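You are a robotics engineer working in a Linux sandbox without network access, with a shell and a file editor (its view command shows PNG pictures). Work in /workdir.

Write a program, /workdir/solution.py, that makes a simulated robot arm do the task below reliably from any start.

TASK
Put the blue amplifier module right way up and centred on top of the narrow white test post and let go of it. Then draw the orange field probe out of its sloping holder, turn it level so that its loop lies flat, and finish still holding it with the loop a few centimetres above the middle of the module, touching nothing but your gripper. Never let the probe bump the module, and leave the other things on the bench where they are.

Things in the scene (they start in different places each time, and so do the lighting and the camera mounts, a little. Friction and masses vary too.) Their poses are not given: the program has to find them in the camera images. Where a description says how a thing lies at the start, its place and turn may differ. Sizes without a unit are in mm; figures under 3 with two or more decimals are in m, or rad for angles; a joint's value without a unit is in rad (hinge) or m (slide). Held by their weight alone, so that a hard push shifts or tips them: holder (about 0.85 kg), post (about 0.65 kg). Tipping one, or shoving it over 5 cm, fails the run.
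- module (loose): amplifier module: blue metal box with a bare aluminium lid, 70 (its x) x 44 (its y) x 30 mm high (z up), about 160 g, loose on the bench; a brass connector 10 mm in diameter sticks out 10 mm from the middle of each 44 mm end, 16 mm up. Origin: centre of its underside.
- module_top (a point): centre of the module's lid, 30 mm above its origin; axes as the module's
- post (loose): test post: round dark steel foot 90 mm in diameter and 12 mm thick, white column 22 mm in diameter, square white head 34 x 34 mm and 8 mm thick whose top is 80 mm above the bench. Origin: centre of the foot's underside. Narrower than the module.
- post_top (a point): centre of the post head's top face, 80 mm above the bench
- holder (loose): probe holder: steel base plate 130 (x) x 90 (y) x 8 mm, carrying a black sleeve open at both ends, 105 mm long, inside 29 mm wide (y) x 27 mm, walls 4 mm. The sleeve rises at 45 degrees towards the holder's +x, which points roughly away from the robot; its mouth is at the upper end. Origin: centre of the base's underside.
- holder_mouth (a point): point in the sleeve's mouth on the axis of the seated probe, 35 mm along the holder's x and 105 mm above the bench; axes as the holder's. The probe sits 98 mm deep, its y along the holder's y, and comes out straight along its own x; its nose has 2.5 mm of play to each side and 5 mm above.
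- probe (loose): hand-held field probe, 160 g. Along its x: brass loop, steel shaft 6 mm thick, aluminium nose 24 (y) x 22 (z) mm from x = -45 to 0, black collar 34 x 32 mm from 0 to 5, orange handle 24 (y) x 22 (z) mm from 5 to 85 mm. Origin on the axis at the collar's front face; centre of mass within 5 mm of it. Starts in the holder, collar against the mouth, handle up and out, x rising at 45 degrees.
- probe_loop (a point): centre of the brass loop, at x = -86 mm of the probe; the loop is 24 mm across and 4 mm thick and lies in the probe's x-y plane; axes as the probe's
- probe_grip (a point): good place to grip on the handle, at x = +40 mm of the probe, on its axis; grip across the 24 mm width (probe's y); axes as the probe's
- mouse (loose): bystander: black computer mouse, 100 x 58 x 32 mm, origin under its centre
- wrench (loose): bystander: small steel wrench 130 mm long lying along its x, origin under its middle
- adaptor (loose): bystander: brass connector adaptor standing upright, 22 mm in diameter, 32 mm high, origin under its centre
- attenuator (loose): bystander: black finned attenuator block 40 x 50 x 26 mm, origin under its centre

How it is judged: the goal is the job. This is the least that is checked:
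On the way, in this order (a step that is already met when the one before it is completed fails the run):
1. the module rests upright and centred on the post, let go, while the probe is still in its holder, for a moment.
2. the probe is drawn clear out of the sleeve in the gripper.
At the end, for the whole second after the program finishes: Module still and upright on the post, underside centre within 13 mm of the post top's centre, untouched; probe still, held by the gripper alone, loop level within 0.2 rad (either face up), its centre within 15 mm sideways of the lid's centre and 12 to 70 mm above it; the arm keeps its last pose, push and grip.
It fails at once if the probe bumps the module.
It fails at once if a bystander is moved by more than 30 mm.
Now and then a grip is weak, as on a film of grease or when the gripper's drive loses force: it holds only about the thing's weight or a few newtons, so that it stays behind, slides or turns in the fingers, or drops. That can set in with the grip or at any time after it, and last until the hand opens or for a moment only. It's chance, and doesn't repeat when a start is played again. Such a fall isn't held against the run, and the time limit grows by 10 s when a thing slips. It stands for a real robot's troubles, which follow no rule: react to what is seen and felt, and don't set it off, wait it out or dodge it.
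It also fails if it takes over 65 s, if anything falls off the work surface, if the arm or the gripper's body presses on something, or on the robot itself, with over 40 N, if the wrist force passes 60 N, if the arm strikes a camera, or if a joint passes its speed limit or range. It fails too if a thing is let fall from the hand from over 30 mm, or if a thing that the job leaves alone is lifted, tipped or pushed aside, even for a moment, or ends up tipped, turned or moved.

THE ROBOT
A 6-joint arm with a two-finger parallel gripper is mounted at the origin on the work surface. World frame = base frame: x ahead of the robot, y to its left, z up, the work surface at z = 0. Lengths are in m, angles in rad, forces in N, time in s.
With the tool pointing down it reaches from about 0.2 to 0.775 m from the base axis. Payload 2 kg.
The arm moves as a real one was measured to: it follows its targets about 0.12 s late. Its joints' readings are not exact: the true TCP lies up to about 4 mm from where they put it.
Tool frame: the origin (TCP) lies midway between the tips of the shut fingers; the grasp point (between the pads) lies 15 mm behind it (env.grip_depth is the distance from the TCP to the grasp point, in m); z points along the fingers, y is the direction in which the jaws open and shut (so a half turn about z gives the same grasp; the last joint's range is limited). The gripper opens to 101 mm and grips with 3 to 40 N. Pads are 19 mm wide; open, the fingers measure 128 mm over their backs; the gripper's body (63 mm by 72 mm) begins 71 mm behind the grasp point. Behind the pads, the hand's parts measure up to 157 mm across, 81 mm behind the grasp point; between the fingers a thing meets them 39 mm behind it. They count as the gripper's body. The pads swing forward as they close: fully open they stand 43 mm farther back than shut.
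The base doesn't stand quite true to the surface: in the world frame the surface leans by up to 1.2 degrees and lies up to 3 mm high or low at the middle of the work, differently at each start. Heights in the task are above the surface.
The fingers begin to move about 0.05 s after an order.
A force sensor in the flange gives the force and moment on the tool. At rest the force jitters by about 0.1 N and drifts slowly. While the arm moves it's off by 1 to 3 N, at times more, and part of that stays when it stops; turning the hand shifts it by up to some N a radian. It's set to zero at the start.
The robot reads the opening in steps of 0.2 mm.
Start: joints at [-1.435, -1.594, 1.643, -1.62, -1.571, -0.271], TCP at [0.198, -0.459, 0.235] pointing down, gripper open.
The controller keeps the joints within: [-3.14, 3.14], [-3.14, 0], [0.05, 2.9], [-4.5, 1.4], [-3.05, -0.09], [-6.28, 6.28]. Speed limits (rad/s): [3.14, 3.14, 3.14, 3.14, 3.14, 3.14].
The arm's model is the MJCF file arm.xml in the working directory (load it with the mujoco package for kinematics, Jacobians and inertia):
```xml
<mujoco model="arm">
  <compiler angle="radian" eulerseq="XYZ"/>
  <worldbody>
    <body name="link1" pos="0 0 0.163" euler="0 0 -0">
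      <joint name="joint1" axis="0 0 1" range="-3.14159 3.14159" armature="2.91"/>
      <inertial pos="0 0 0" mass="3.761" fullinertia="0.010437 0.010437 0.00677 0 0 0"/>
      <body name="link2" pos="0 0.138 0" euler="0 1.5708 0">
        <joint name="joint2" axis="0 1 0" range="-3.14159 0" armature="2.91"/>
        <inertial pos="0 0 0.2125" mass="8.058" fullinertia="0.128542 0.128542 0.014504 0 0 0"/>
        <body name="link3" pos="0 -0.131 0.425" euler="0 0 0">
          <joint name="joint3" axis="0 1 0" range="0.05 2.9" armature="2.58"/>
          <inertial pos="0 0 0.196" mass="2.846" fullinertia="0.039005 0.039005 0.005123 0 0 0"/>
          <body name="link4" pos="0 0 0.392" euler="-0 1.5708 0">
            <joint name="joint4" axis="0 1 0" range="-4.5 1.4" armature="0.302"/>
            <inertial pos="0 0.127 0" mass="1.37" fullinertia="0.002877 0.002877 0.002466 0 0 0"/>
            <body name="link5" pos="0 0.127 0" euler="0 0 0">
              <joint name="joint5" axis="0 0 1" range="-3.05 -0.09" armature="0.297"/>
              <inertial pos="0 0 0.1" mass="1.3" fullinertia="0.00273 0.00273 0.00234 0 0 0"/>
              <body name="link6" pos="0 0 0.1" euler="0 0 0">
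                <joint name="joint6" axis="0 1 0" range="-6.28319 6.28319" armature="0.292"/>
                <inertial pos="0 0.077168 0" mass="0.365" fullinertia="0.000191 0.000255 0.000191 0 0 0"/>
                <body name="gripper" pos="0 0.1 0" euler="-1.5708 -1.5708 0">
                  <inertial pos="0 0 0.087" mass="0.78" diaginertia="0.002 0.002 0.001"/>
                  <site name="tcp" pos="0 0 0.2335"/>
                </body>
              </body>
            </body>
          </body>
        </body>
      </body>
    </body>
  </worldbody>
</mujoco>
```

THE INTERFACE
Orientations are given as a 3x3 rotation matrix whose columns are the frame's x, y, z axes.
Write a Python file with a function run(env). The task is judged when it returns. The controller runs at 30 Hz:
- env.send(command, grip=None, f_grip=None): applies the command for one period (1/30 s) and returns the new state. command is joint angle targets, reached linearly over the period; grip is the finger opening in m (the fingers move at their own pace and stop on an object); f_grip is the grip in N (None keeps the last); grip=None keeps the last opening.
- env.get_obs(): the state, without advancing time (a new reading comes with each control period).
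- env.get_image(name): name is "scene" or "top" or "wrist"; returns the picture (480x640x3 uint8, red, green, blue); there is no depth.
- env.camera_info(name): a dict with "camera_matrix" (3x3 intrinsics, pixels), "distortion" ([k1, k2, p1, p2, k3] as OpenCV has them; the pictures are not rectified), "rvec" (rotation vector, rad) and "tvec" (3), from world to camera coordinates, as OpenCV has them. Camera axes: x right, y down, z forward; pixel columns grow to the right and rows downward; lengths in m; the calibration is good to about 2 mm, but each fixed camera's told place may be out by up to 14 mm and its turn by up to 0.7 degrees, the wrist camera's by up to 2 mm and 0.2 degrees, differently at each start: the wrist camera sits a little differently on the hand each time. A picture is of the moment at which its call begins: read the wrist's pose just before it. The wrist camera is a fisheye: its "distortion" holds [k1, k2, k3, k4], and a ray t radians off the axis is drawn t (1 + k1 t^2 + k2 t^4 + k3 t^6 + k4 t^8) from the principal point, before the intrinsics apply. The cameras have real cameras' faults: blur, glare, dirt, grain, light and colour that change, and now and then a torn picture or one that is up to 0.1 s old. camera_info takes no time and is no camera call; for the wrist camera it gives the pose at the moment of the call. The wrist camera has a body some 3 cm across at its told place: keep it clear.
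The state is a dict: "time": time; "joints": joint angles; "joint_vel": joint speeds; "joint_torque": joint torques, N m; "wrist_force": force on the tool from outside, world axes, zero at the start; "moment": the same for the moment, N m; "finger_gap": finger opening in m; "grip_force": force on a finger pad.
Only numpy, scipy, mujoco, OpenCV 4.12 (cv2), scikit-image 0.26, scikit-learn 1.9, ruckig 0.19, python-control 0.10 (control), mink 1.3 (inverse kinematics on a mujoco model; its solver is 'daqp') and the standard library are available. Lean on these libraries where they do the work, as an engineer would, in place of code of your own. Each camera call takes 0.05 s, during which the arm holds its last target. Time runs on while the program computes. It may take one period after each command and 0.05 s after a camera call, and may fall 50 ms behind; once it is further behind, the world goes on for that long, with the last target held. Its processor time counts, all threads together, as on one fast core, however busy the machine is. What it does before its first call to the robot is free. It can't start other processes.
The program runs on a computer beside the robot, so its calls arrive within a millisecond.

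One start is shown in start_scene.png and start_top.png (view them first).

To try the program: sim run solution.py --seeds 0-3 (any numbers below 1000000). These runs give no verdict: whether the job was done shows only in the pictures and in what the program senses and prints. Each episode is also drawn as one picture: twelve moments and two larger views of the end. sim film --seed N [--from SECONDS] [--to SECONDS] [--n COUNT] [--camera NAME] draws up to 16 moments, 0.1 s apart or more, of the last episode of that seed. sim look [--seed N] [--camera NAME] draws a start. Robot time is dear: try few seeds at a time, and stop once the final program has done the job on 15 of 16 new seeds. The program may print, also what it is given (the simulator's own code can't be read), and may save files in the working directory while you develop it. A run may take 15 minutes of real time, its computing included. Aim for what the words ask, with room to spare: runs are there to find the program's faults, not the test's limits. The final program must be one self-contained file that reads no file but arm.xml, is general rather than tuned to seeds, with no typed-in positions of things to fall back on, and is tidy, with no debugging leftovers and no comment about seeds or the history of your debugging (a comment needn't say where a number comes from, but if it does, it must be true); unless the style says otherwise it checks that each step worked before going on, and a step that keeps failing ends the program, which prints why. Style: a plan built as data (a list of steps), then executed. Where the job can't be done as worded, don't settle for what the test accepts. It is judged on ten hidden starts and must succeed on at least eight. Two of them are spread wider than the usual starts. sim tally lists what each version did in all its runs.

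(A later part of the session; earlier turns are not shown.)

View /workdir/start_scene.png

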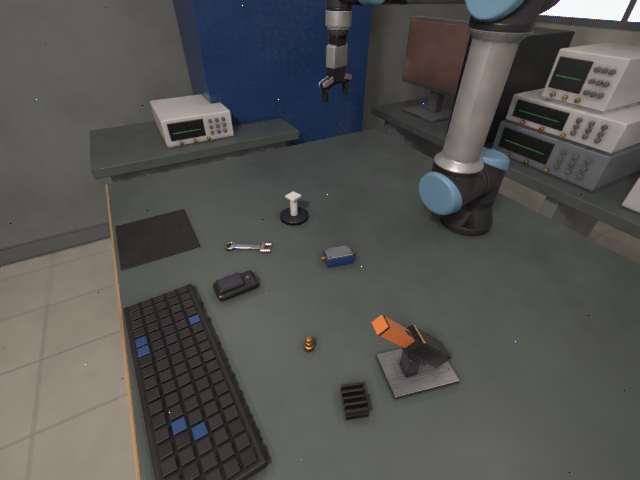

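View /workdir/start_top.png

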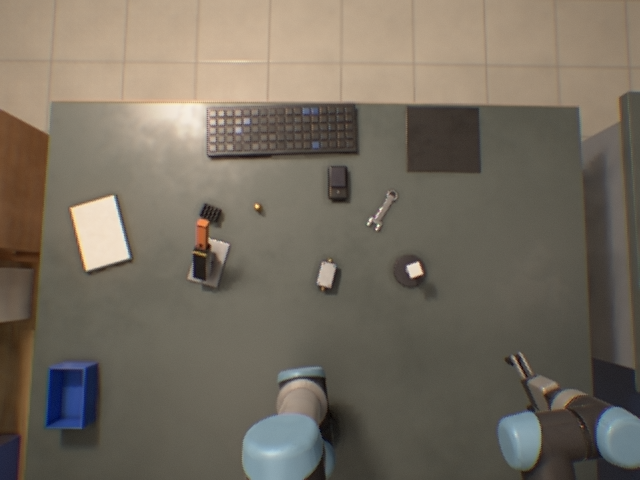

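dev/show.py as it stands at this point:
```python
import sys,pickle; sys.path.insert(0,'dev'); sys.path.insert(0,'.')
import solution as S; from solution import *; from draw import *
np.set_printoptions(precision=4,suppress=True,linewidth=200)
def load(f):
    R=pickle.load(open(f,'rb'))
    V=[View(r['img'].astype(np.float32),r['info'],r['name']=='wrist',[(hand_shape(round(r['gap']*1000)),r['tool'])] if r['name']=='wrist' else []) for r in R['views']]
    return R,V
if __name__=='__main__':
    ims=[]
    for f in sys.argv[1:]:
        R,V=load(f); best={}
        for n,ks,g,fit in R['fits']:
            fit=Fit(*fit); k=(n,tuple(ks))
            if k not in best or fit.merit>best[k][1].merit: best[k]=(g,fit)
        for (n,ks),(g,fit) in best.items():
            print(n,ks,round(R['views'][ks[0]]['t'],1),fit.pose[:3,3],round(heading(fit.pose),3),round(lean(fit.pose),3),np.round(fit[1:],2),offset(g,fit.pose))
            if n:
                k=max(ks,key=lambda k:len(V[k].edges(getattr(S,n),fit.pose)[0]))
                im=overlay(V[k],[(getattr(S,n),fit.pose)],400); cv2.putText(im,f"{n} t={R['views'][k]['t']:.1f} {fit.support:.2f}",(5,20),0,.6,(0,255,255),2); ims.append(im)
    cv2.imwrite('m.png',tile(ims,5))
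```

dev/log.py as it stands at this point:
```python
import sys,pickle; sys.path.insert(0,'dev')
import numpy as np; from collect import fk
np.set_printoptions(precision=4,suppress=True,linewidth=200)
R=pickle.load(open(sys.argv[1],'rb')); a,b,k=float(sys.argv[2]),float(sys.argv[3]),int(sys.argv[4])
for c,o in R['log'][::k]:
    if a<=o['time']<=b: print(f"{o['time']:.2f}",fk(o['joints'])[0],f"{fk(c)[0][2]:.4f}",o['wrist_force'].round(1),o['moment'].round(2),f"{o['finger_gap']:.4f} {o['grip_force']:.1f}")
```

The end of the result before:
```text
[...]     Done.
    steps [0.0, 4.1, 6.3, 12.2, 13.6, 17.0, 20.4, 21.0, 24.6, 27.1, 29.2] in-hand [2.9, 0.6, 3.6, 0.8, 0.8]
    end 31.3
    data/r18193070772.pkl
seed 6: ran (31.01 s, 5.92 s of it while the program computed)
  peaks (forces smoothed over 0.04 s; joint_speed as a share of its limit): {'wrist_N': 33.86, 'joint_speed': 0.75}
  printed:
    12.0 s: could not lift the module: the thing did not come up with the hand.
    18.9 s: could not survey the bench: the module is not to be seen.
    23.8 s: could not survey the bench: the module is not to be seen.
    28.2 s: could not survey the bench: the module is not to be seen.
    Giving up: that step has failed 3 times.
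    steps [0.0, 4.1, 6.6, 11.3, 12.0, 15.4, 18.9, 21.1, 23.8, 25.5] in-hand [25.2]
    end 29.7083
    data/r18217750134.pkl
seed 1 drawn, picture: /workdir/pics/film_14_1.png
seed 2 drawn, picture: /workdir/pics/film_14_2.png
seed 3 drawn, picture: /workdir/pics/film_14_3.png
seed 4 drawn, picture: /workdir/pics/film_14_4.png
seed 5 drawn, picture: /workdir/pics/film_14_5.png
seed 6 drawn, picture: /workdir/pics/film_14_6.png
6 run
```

```bash
cd /workdir; python dev/show.py data/r18135532606.pkl data/r18217750134.pkl; python dev/log.py data/r18135532606.pkl 9.3 13.5 4; echo; python dev/log.py data/r18217750134.pkl 10.5 15 4
```

View /workdir/m.png

View /workdir/pics/film_14_6.png

```text
POST (2, 3) 2.8 [ 0.5521 -0.1875  0.0032] 1.448 0.003 [0.63 0.  ] [ 0.0001 -0.0005  0.0032 -0.0025  0.0022  0.2484]
LOADED_HOLDER (2, 3) 2.8 [ 0.4485  0.2396 -0.0015] 0.029 0.022 [0.65 0.94] [ 0.0015 -0.0004 -0.0015  0.0054 -0.0208  0.0293]
MODULE (2, 3) 2.8 [0.4335 0.0483 0.0003] 1.792 0.003 [0.52 0.8 ] [-0.0015 -0.0007  0.0003 -0.0027  0.0009 -0.0284]
POST (4,) 6.3 [ 0.5552 -0.1863 -0.0019] 1.453 0.004 [0.58 0.  ] [ 0.002   0.     -0.0052  0.0022  0.0022  0.0043]
MODULE (5,) 8.2 [ 0.4334  0.0493 -0.0033] 1.8 0.01 [0.63 0.98] [-0.0001 -0.0014 -0.0036  0.0092  0.0066  0.0082]
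MODULE (6,) 10.6 [0.4332 0.0468 0.0023] 1.798 0.043 [0.65 1.  ] [-0.0001  0.0014  0.0027  0.0333  0.0073 -0.0021]
POST (9, 10) 15.7 [ 0.5522 -0.1875  0.0031] 1.447 0.003 [0.63 0.  ] [-0.003  -0.0012  0.005  -0.0022  0.0016  0.2471]
HOLDER (9, 10) 15.7 [ 0.4503  0.2396 -0.0006] 0.027 0.021 [0.66 0.  ] [-0.0013 -0.003   0.0008 -0.0003  0.0009 -0.0023]
PROBE (9, 10) 15.7 [0.481  0.24   0.1045] 0.026 0.805 [0.74 0.96] [ 0.0008  0.     -0.0006  0.0037  0.0002  0.0078]
MODULE (9, 10) 15.7 [0.4356 0.0476 0.0011] 1.806 0.028 [0.51 0.82] [-0.0024 -0.0014  0.0011 -0.0266 -0.008  -0.1441]
POST (11,) 19.0 [ 0.5554 -0.1859 -0.0018] 1.455 0.004 [0.61 0.  ] [ 0.002   0.0004 -0.0049  0.0056  0.0002  0.0074]
MODULE (12,) 20.9 [ 0.4355  0.0486 -0.0051] 1.819 0.021 [0.54 0.99] [-0.0001 -0.0014 -0.0062  0.0078 -0.0013  0.0131]
MODULE (13,) 23.3 [0.4353 0.0469 0.0023] 1.814 0.044 [0.63 1.  ] [ 0.0004  0.0005  0.0044 -0.0347 -0.0075 -0.0052]
MODULE (14,) 26.4 [ 0.5546 -0.1859  0.1039] -3.139 0.003 [0.72 0.78] [ 0.      0.0002  0.0009 -0.0016 -0.0046  0.0027]
MODULE (15,) 30.2 [ 0.5547 -0.1864  0.0723] -3.139 0.005 [0.64 0.89] [ 0.0002 -0.0003  0.0007 -0.0082  0.0003  0.0025]
LOADED_HOLDER (16,) 31.9 [ 0.4475  0.2394 -0.0052] 0.025 0.012 [0.82 1.  ] [-0.0004 -0.0002 -0.0046 -0.0004  0.0092 -0.0022]
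PROBE (17,) 36.3 [0.5676 0.2422 0.1977] 0.022 0.808 [0.68 1.  ] [-0.0018  0.0007  0.0047  0.0006 -0.0126  0.0019]
PROBE (18,) 39.8 [ 0.493  -0.3346  0.1465] -1.964 0.01 [0.63 1.  ] [-0.0001  0.0004 -0.0006  0.0095  0.0037 -0.0009]
MODULE (18,) 39.8 [ 0.5557 -0.1849  0.0782] -3.121 0.003 [0.81 0.93] [-0.0014 -0.0057  0.0059  0.0058  0.0018  0.0182]
PROBE (19,) 41.6 [ 0.5228 -0.2644  0.1532] -1.963 0.003 [0.65 1.  ] [ 0.     -0.      0.0001  0.0029  0.0014  0.0006]
MODULE (19,) 41.6 [ 0.5549 -0.1851  0.0774] -3.118 0.008 [0.75 0.95] [ 0.0004  0.0011 -0.0008 -0.003   0.0043  0.0029]
POST (2, 3) 2.8 [ 0.3817 -0.3376  0.0086] 0.505 0.006 [0.67 0.  ] [ 0.0007  0.0014  0.0086 -0.0004  0.006  -0.0952]
LOADED_HOLDER (2, 3) 2.8 [0.5265 0.2476 0.0041] 0.211 0.01 [ 0.66 -0.43] [-0.0041 -0.0063  0.0041  0.0025  0.0093  0.0711]
MODULE (2, 3) 2.8 [0.416  0.0942 0.0011] 1.02 0.002 [0.53 0.74] [-0.001  -0.0008  0.0011 -0.0013  0.0009  0.1102]
POST (4,) 6.6 [ 0.3836 -0.3372  0.0078] 0.493 0.007 [0.61 0.  ] [ 0.0007  0.0003 -0.0008 -0.0013  0.0005 -0.0114]
MODULE (5,) 9.5 [ 0.412   0.088  -0.0011] 1.018 0.01 [0.65 0.69] [-0.0004 -0.0002 -0.0022  0.0016  0.0096 -0.0023]
MODULE (6,) 12.0 [0.4032 0.0736 0.0163] 1.018 0.473 [0.6 1. ] [ 0.0007  0.0009  0.0003  0.0272 -0.0168  0.    ]
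POST (9, 10) 17.6 [ 0.3818 -0.3369  0.0106] 0.492 0.006 [0.69 0.  ] [ 0.0012  0.0004  0.0028 -0.003   0.0049  0.0915]
HOLDER (9, 10) 17.6 [0.5267 0.2476 0.0045] 0.211 0.016 [0.65 0.  ] [-0.0028 -0.003   0.0004 -0.0017  0.0063  0.0002]
PROBE (9, 10) 17.6 [0.5576 0.2537 0.1049] 0.216 0.768 [ 0.81 -0.36] [ 0.007   0.0018 -0.0041  0.0034  0.0031  0.0124]
MODULE (9, 10) 17.6 [0.4238 0.105  0.0012] 1.016 0.002 [0.34 0.48] [0.0008 0.     0.0012 0.0008 0.0023 0.1055]
POST (13, 14) 22.5 [ 0.3817 -0.3368  0.0107] 0.491 0.007 [0.7 0. ] [-0.0001  0.      0.0001 -0.0031  0.0061  0.0907]
HOLDER (13, 14) 22.5 [0.5264 0.2475 0.0044] 0.211 0.017 [0.67 0.  ] [-0.0003 -0.0001 -0.0001 -0.0002  0.0011  0.0001]
PROBE (13, 14) 22.5 [0.5578 0.2537 0.1051] 0.216 0.767 [ 0.81 -0.37] [ 0.0074  0.0019 -0.0037  0.0029  0.0028  0.0119]
MODULE (13, 14) 22.5 [ 0.3962 -0.3397  0.0063] 1.264 0.027 [0.26 0.32] [ 0.0012  0.0023  0.0063  0.0073  0.0255 -0.0356]
POST (17, 18) 26.9 [ 0.3818 -0.3367  0.0111] 0.492 0.007 [0.68 0.  ] [ 0.0001  0.0001  0.0004 -0.0043  0.0055  0.0918]
HOLDER (17, 18) 26.9 [0.5267 0.2476 0.0045] 0.212 0.019 [0.66 0.  ] [-0.0027 -0.0029  0.0001 -0.0008  0.002   0.0005]
PROBE (17, 18) 26.9 [0.5579 0.2538 0.1052] 0.217 0.765 [ 0.82 -0.26] [ 0.004   0.0047 -0.0036  0.0037  0.0031  0.0127]
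MODULE (17, 18) 26.9 [ 0.369  -0.3089  0.0912] 2.074 0.002 [0.24 0.42] [ 0.0022 -0.0022  0.0001 -0.0022  0.0008 -0.0056]
9.35 [0.4335 0.0493 0.0125] 0.0034 [-3.5 -2.7 -0.2] [-0.03  0.04  0.03] 0.0621 0.0
9.48 [0.4333 0.0494 0.0029] -0.0002 [-3.1 -3.2  0.2] [-0.04  0.04  0.03] 0.0621 0.0
9.62 [0.4333 0.0493 0.0001] -0.0003 [-3.  -2.9  0. ] [-0.03  0.03  0.02] 0.0621 0.0
9.75 [ 0.4334  0.0493 -0.0002] -0.0003 [-2.6 -2.7  0.1] [-0.04  0.01  0.02] 0.0528 0.0
9.88 [0.4338 0.0493 0.0001] -0.0003 [-4.2 -2.6  7. ] [0.09 0.26 0.03] 0.0430 37.0
10.02 [0.4338 0.0493 0.0001] 0.0004 [-3.5 -2.2  5. ] [0.05 0.1  0.03] 0.0430 37.0
10.15 [0.4331 0.0494 0.0021] 0.0085 [-3.  -2.8 -3.4] [-0.03  0.04  0.02] 0.0430 38.5
10.28 [0.4333 0.0494 0.0099] 0.0147 [-3.  -3.5 -2. ] [-0.03  0.03  0.04] 0.0430 38.5
10.42 [0.4335 0.0493 0.0141] 0.0147 [-3.5 -2.9 -2.8] [-0.02  0.02  0.03] 0.0430 38.6
10.55 [0.4333 0.0494 0.0146] 0.0147 [-3.3 -2.6 -2.9] [-0.04  0.03  0.03] 0.0430 38.6
10.93 [0.4333 0.0494 0.0146] 0.0147 [-3.  -2.6 -3. ] [-0.03  0.03  0.03] 0.0430 38.6
11.07 [0.4333 0.0494 0.0146] 0.0147 [-3.1 -2.6 -3. ] [-0.02  0.03  0.03] 0.0430 38.6
11.20 [0.4333 0.0494 0.0146] 0.0142 [-3.2 -2.5 -2.8] [-0.04  0.02  0.03] 0.0430 38.6
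11.33 [0.4333 0.0494 0.0136] 0.0122 [-3.1 -2.5 -2.8] [-0.04  0.03  0.04] 0.0430 38.6
11.47 [0.4333 0.0494 0.0117] 0.0102 [-3.4 -2.4 -2.6] [-0.02  0.02  0.03] 0.0430 38.6
11.60 [0.4333 0.0494 0.0097] 0.0082 [-3.1 -2.9 -2.5] [-0.03  0.03  0.02] 0.0430 38.6
11.73 [0.4333 0.0494 0.0077] 0.0062 [-2.9 -2.5 -2.5] [-0.03  0.02  0.03] 0.0430 38.6
11.87 [0.4333 0.0494 0.0057] 0.0042 [-2.6 -2.8 -2.6] [-0.04  0.02  0.03] 0.0430 38.6
12.00 [0.4333 0.0494 0.0037] 0.0022 [-2.6 -2.4 -2.2] [-0.02  0.02  0.01] 0.0430 38.6
12.13 [0.4333 0.0494 0.0017] 0.0002 [-2.6 -2.5 -2.1] [-0.03  0.02  0.03] 0.0430 38.6
12.27 [0.4336 0.0493 0.    ] -0.0018 [-8.6 -1.9 18.6] [0.27 1.42 0.03] 0.0430 40.7
12.40 [0.4346 0.0492 0.    ] 0.0000 [-4.3 -2.4 14.6] [0.11 0.5  0.03] 0.0430 40.2
12.53 [ 0.4336  0.0493 -0.    ] 0.0000 [-3.3 -2.4 -0.1] [-0.02  0.05  0.04] 0.0564 0.0
12.67 [0.4336 0.0493 0.    ] 0.0000 [-3.2 -2.5 -0.3] [-0.04  0.04  0.01] 0.0679 0.0
12.80 [0.4336 0.0493 0.    ] 0.0003 [-2.9 -2.5 -0.5] [-0.04  0.03  0.03] 0.0679 0.0
12.93 [0.4332 0.0494 0.0038] 0.0208 [-2.3 -1.8 -2.6] [-0.04  0.04  0.03] 0.0679 0.0
13.07 [0.4335 0.0494 0.0286] 0.0538 [-2.9 -2.9 -0.8] [-0.04  0.02  0.04] 0.0679 0.0
13.20 [0.4344 0.0493 0.0541] 0.0604 [-3.2 -2.5  0.9] [-0.04  0.02  0.01] 0.0679 0.0
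13.33 [0.4335 0.0495 0.0635] 0.0800 [-3.7 -3.  -1.4] [-0.05  0.05  0.03] 0.0679 0.0
13.47 [0.4338 0.0495 0.0852] 0.0997 [-2.  -2.8  0.2] [-0.05  0.04  0.03] 0.0679 0.0

10.59 [0.4121 0.088  0.0252] 0.0135 [-8.1 -7.4  0.6] [-0.22  0.23 -0.35] 0.0621 0.0
10.72 [0.4119 0.088  0.0117] 0.0039 [-7.8 -6.9 -0.5] [-0.21  0.22 -0.36] 0.0621 0.0
10.86 [0.4118 0.088  0.0039] 0.0019 [-7.8 -6.7  0.3] [-0.21  0.23 -0.35] 0.0621 0.0
10.99 [0.4119 0.088  0.0021] 0.0019 [-8.3 -6.4  0.4] [-0.19  0.23 -0.35] 0.0621 0.0
11.12 [0.4119 0.088  0.0019] 0.0019 [-8.1 -6.7  0.3] [-0.21  0.22 -0.35] 0.0485 0.0
11.26 [0.4123 0.088  0.0023] 0.0019 [-9.1 -6.4  7.5] [-0.1   0.73 -0.34] 0.0433 36.6
11.39 [0.4122 0.088  0.0023] 0.0039 [-7.3 -6.5  0.9] [-0.18  0.   -0.36] 0.0431 37.8
11.53 [0.4116 0.088  0.0059] 0.0131 [-7.7 -6.3 -2.3] [-0.19  0.26 -0.35] 0.0431 38.5
11.66 [0.4119 0.088  0.0138] 0.0169 [-7.4 -7.1 -1.7] [-0.2   0.24 -0.34] 0.0431 38.5
11.79 [0.4119 0.088  0.0165] 0.0169 [-8.1 -6.6 -1.9] [-0.2   0.23 -0.35] 0.0431 38.5
11.93 [0.4119 0.088  0.0168] 0.0169 [-7.8 -6.8 -2.1] [-0.2   0.24 -0.34] 0.0431 38.5
12.27 [0.4118 0.088  0.0168] 0.0169 [-8.3 -6.2 -2.1] [-0.18  0.24 -0.36] 0.0431 38.5
12.40 [0.4118 0.088  0.0168] 0.0169 [-8.3 -6.3 -2.4] [-0.19  0.24 -0.35] 0.0431 38.5
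12.53 [0.4118 0.088  0.0167] 0.0159 [-8.1 -6.6 -1.9] [-0.19  0.24 -0.35] 0.0431 38.5
12.67 [0.4118 0.088  0.0154] 0.0139 [-8.3 -7.  -2.2] [-0.19  0.25 -0.34] 0.0431 38.5
12.80 [0.4118 0.088  0.0134] 0.0119 [-8.5 -6.6 -1.9] [-0.21  0.24 -0.35] 0.0431 38.5
12.93 [0.4118 0.088  0.0114] 0.0099 [-8.  -6.3 -1.6] [-0.2   0.25 -0.33] 0.0431 38.5
13.07 [0.4118 0.088  0.0094] 0.0079 [-7.7 -7.2 -2.1] [-0.2   0.25 -0.34] 0.0431 38.5
13.20 [0.4118 0.088  0.0074] 0.0059 [-7.9 -6.3 -2.1] [-0.21  0.24 -0.36] 0.0431 38.5
13.33 [0.4118 0.088  0.0054] 0.0039 [-7.8 -7.1 -1.9] [-0.21  0.23 -0.35] 0.0431 38.5
13.47 [0.4118 0.088  0.0034] 0.0019 [-8.2 -6.5 -1.7] [-0.21  0.24 -0.34] 0.0431 38.5
13.60 [0.4125 0.0879 0.0021] -0.0001 [-14.3  -6.4  28.8] [ 0.12  2.75 -0.32] 0.0431 41.8
13.73 [0.4129 0.0879 0.0022] 0.0022 [-8.5 -6.8 -1.2] [-0.2   0.37 -0.34] 0.0445 0.2
13.87 [0.4121 0.088  0.0021] 0.0022 [-7.9 -6.8  0.7] [-0.22  0.25 -0.35] 0.0608 0.0
14.00 [0.412  0.088  0.0021] 0.0022 [-8.1 -6.6 -0. ] [-0.21  0.22 -0.36] 0.0681 0.0
14.13 [0.412  0.088  0.0022] 0.0043 [-8.2 -6.7  0.2] [-0.2   0.24 -0.35] 0.0681 0.0
14.27 [0.4115 0.088  0.01  ] 0.0322 [-8.1 -7.1 -2. ] [-0.19  0.25 -0.34] 0.0681 0.0
14.40 [0.4123 0.088  0.0388] 0.0600 [-9.4 -6.7  0.2] [-0.19  0.24 -0.35] 0.0681 0.0
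14.53 [0.4127 0.088  0.059 ] 0.0645 [-8.1 -7.   0.8] [-0.18  0.25 -0.37] 0.0681 0.0
14.67 [0.4118 0.0881 0.0698] 0.0895 [-7.8 -7.3 -1.4] [-0.18  0.26 -0.34] 0.0681 0.0
14.80 [0.4125 0.088  0.0926] 0.1021 [-8.2 -6.3  1. ] [-0.2   0.23 -0.35] 0.0681 0.0
14.93 [0.4122 0.0881 0.1024] 0.1126 [-8.1 -6.4 -1. ] [-0.18  0.23 -0.35] 0.0681 0.0
```

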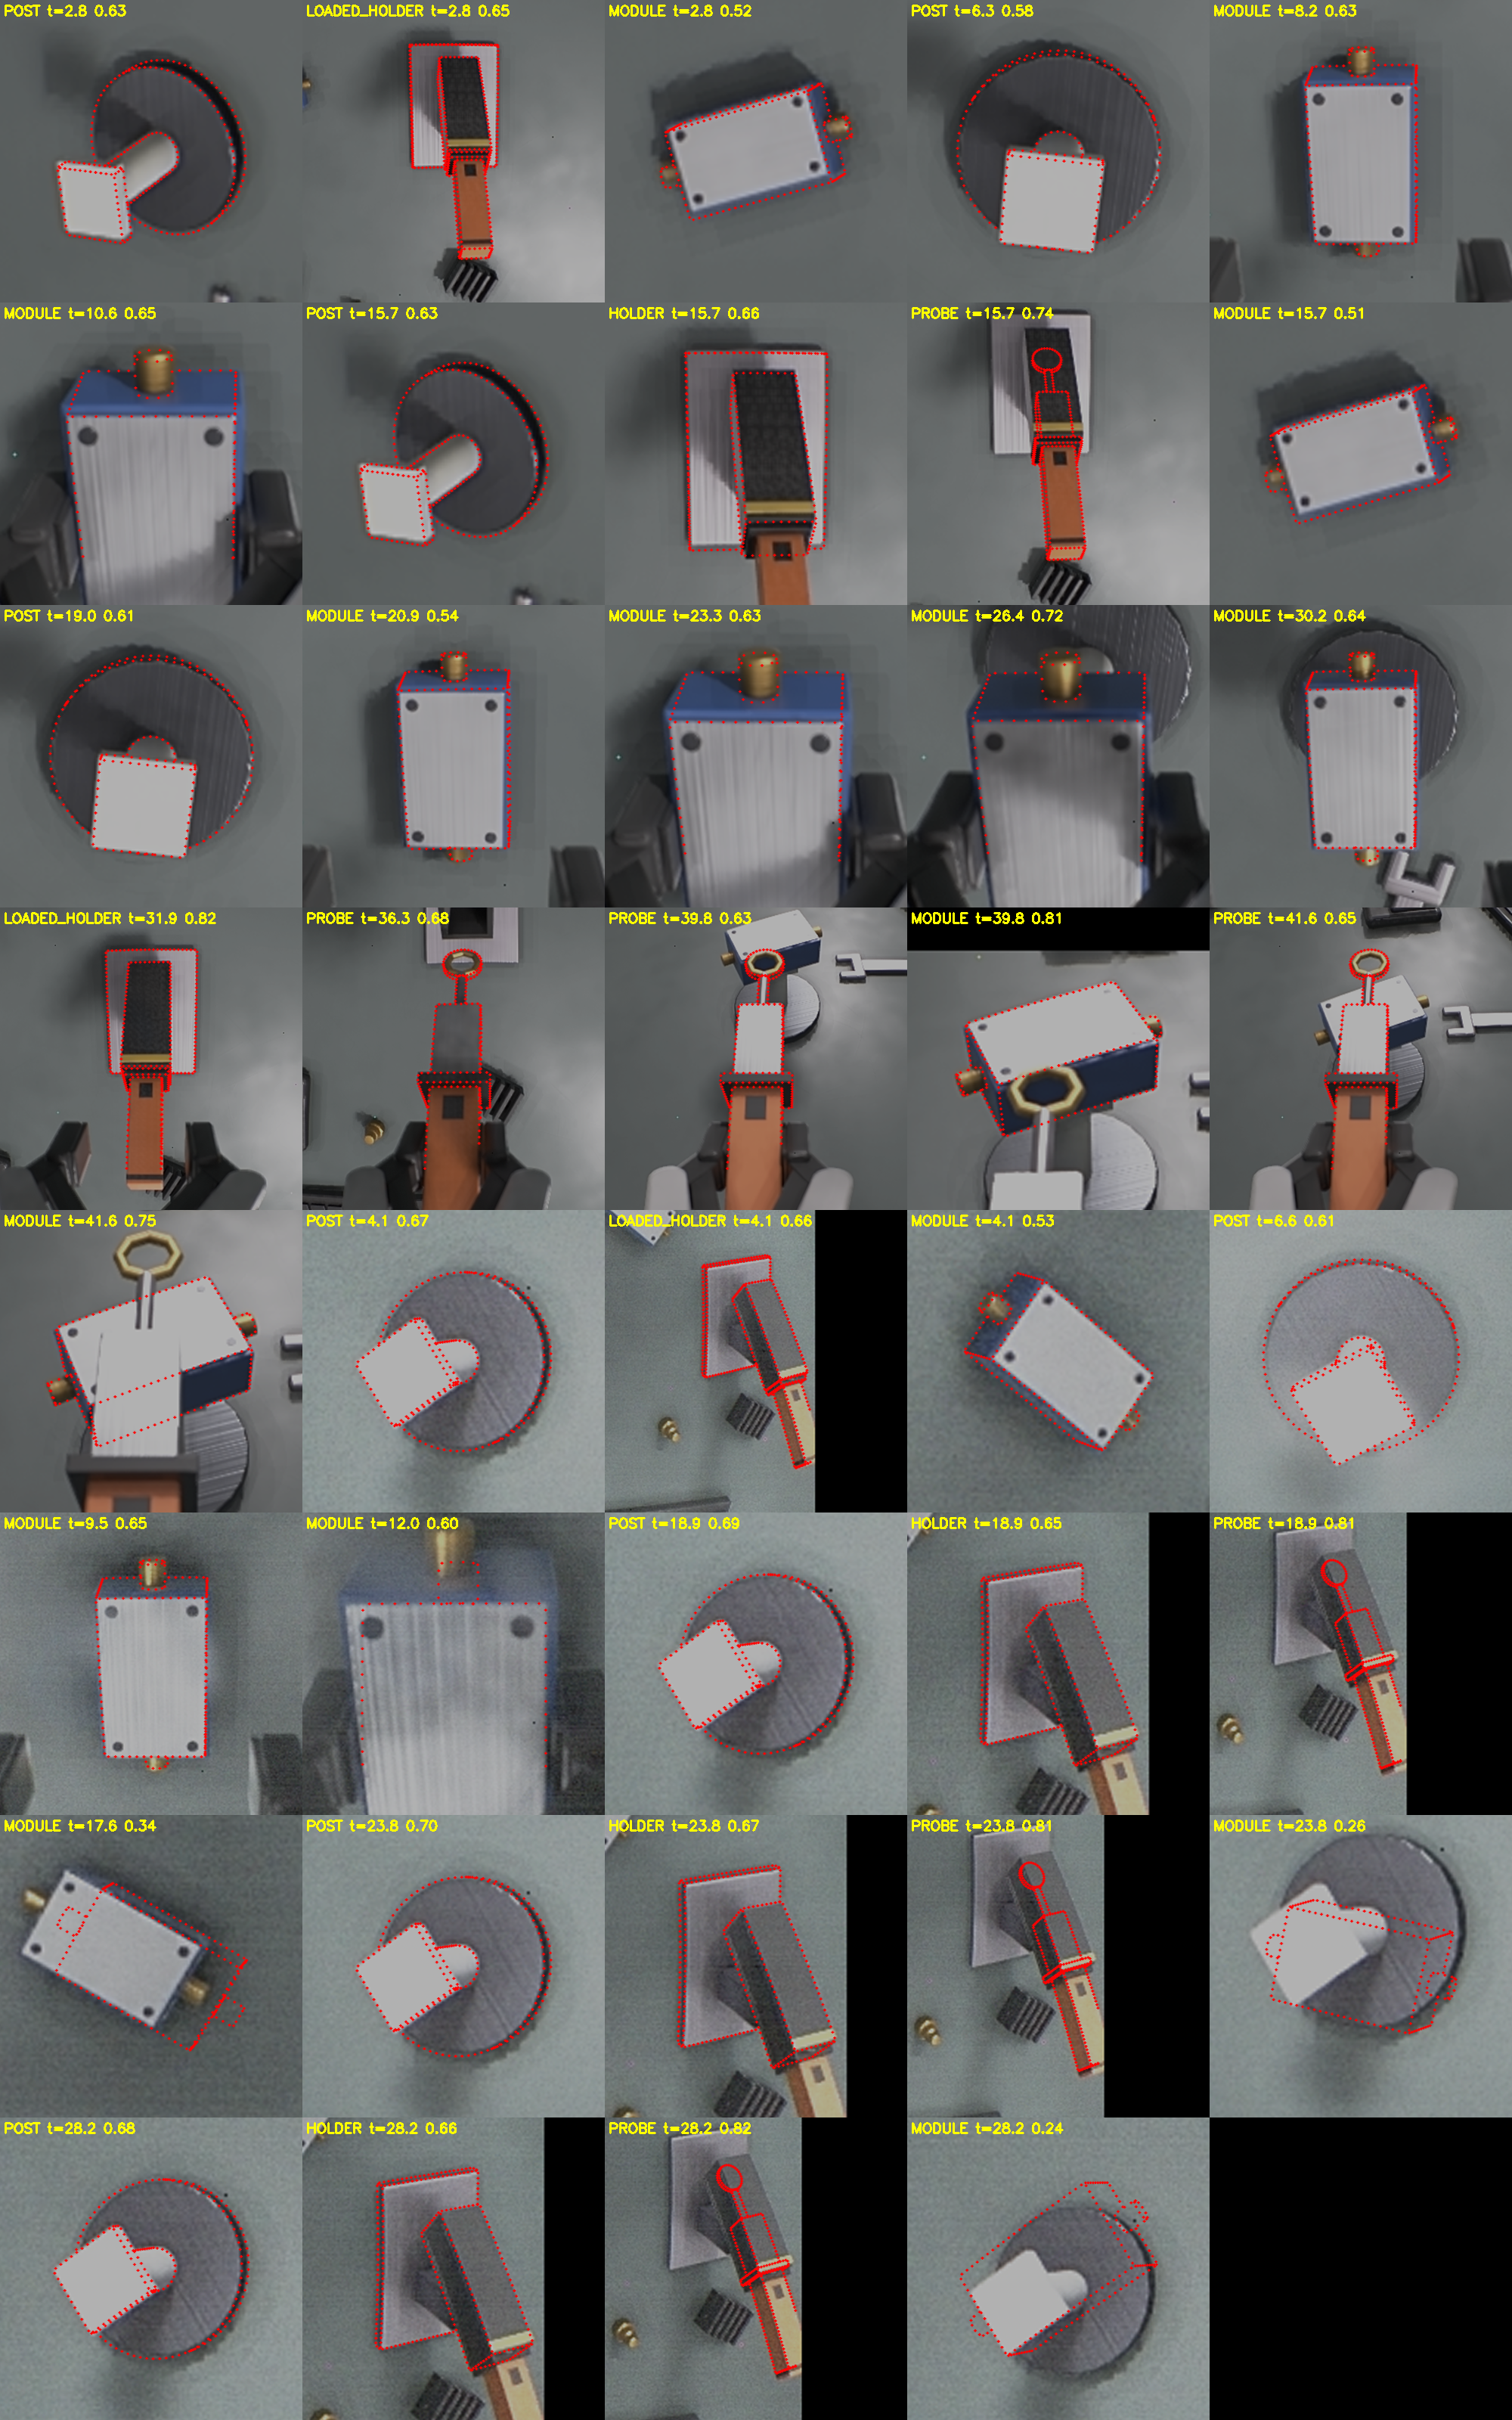

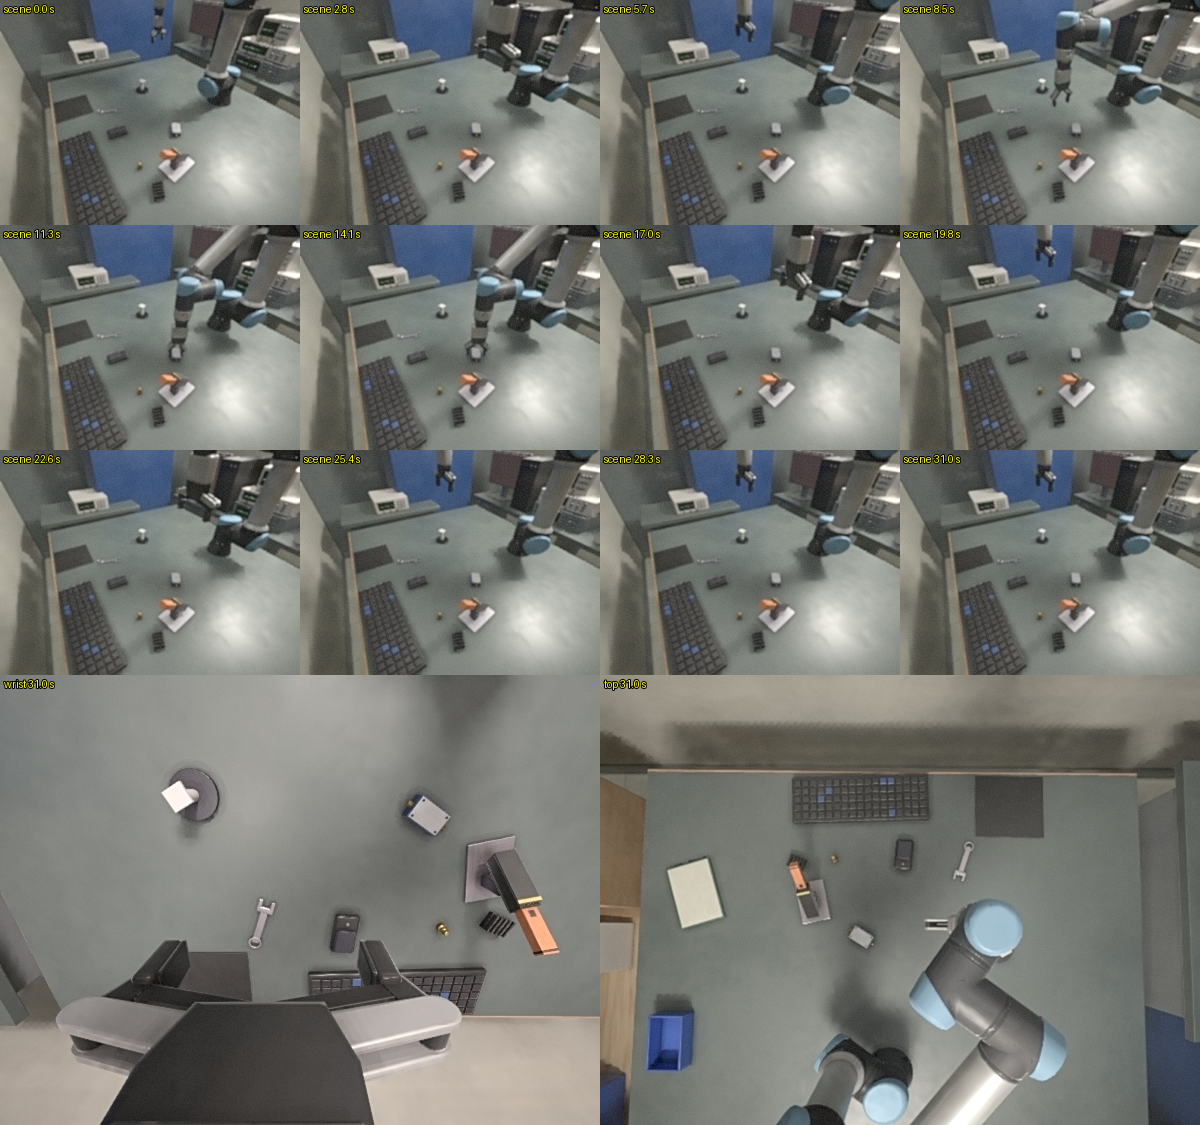

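```bash
cd /workdir; python - <<'E'
import sys,glob; sys.path.insert(0,'dev')
from show import *
ims=[]
for f,k in (('r18135532606',5),('r18135532606',6),('r17987444951',5),('r18111156048',6)):
    R,V=load(f'data/{f}.pkl'); fit=max((Fit(*x[3]) for x in R['fits'] if x[1]==[k]),key=lambda f:f.merit)
    g=np.stack(np.meshgrid(np.arange(-.05,.05,.0001),np.arange(-.03,.03,.0001),.03),-1)[:,:,0]
    im=cv2.remap(V[k].image,V[k].project(apply(fit.pose,g)).astype(np.float32),None,cv2.INTER_CUBIC).clip(0,255).astype(np.uint8)[...,::-1].copy()
    for x in range(0,1000,50): im[295:305,x]=(0,0,255)
    for y in range(0,600,50): im[y,495:505]=(0,0,255)
    ims.append(im); print(im[:,780 if k==5 else 400,2][60:120:3],im[:,400,0][60:120:3])
cv2.imwrite('m.png',tile(ims,2))
R,V=load('data/r18217750134.pkl')
ims=[]
for ks in ((0,1,2,3),(7,8,9,10)):
    ims+=[V[k].image.astype(np.uint8)[...,::-1] for k in ks]+[cv2.cvtColor((V[k].colours['blue']*255).astype(np.uint8),8) for k in ks]
    print(likely_places(colour_cue('blue',.02),[V[k] for k in ks]))
cv2.imwrite('m2.png',cv2.resize(tile(ims,4),None,fx=.75,fy=.75))
E
```

View /workdir/m.png

View /workdir/m2.png

```text
[ 85  85  85  84  84  83  83  82  80  79  80  79  77  75  72  78  89 112 137 156] [ 92  92  92  93  93  95  97 101 104 110 118 125 128 127 124 122 124 131 149 171]
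[31 43 54 54 46 34 25 25 33 46 57 67 73 75 75 76 78 81 83 85] [37 51 64 66 60 48 39 37 43 55 64 73 76 78 78 79 80 83 85 88]
[ 99  98  97  97  97  97  97  94  90  81  67  85 132 177 186 177 177 177 176 176] [135 135 134 134 136 136 131 122 107  97 107 132 156 171 180 178 177 177 177 177]
[ 31  33  35  38  38  35  30  28  37  61  92 113 120 120 117 116 118 121 123 124] [ 35  39  44  50  53  52  47  45  54  75 104 123 128 128 125 124 125 129 132 132]
[array([0.435, 0.095, 0.   ]), array([ 0.405, -0.345,  0.   ]), array([0.1  , 0.595, 0.   ])]
[array([0.405, 0.135, 0.   ]), array([ 0.2  , -0.095,  0.   ]), array([0.14, 0.23, 0.  ])]
```

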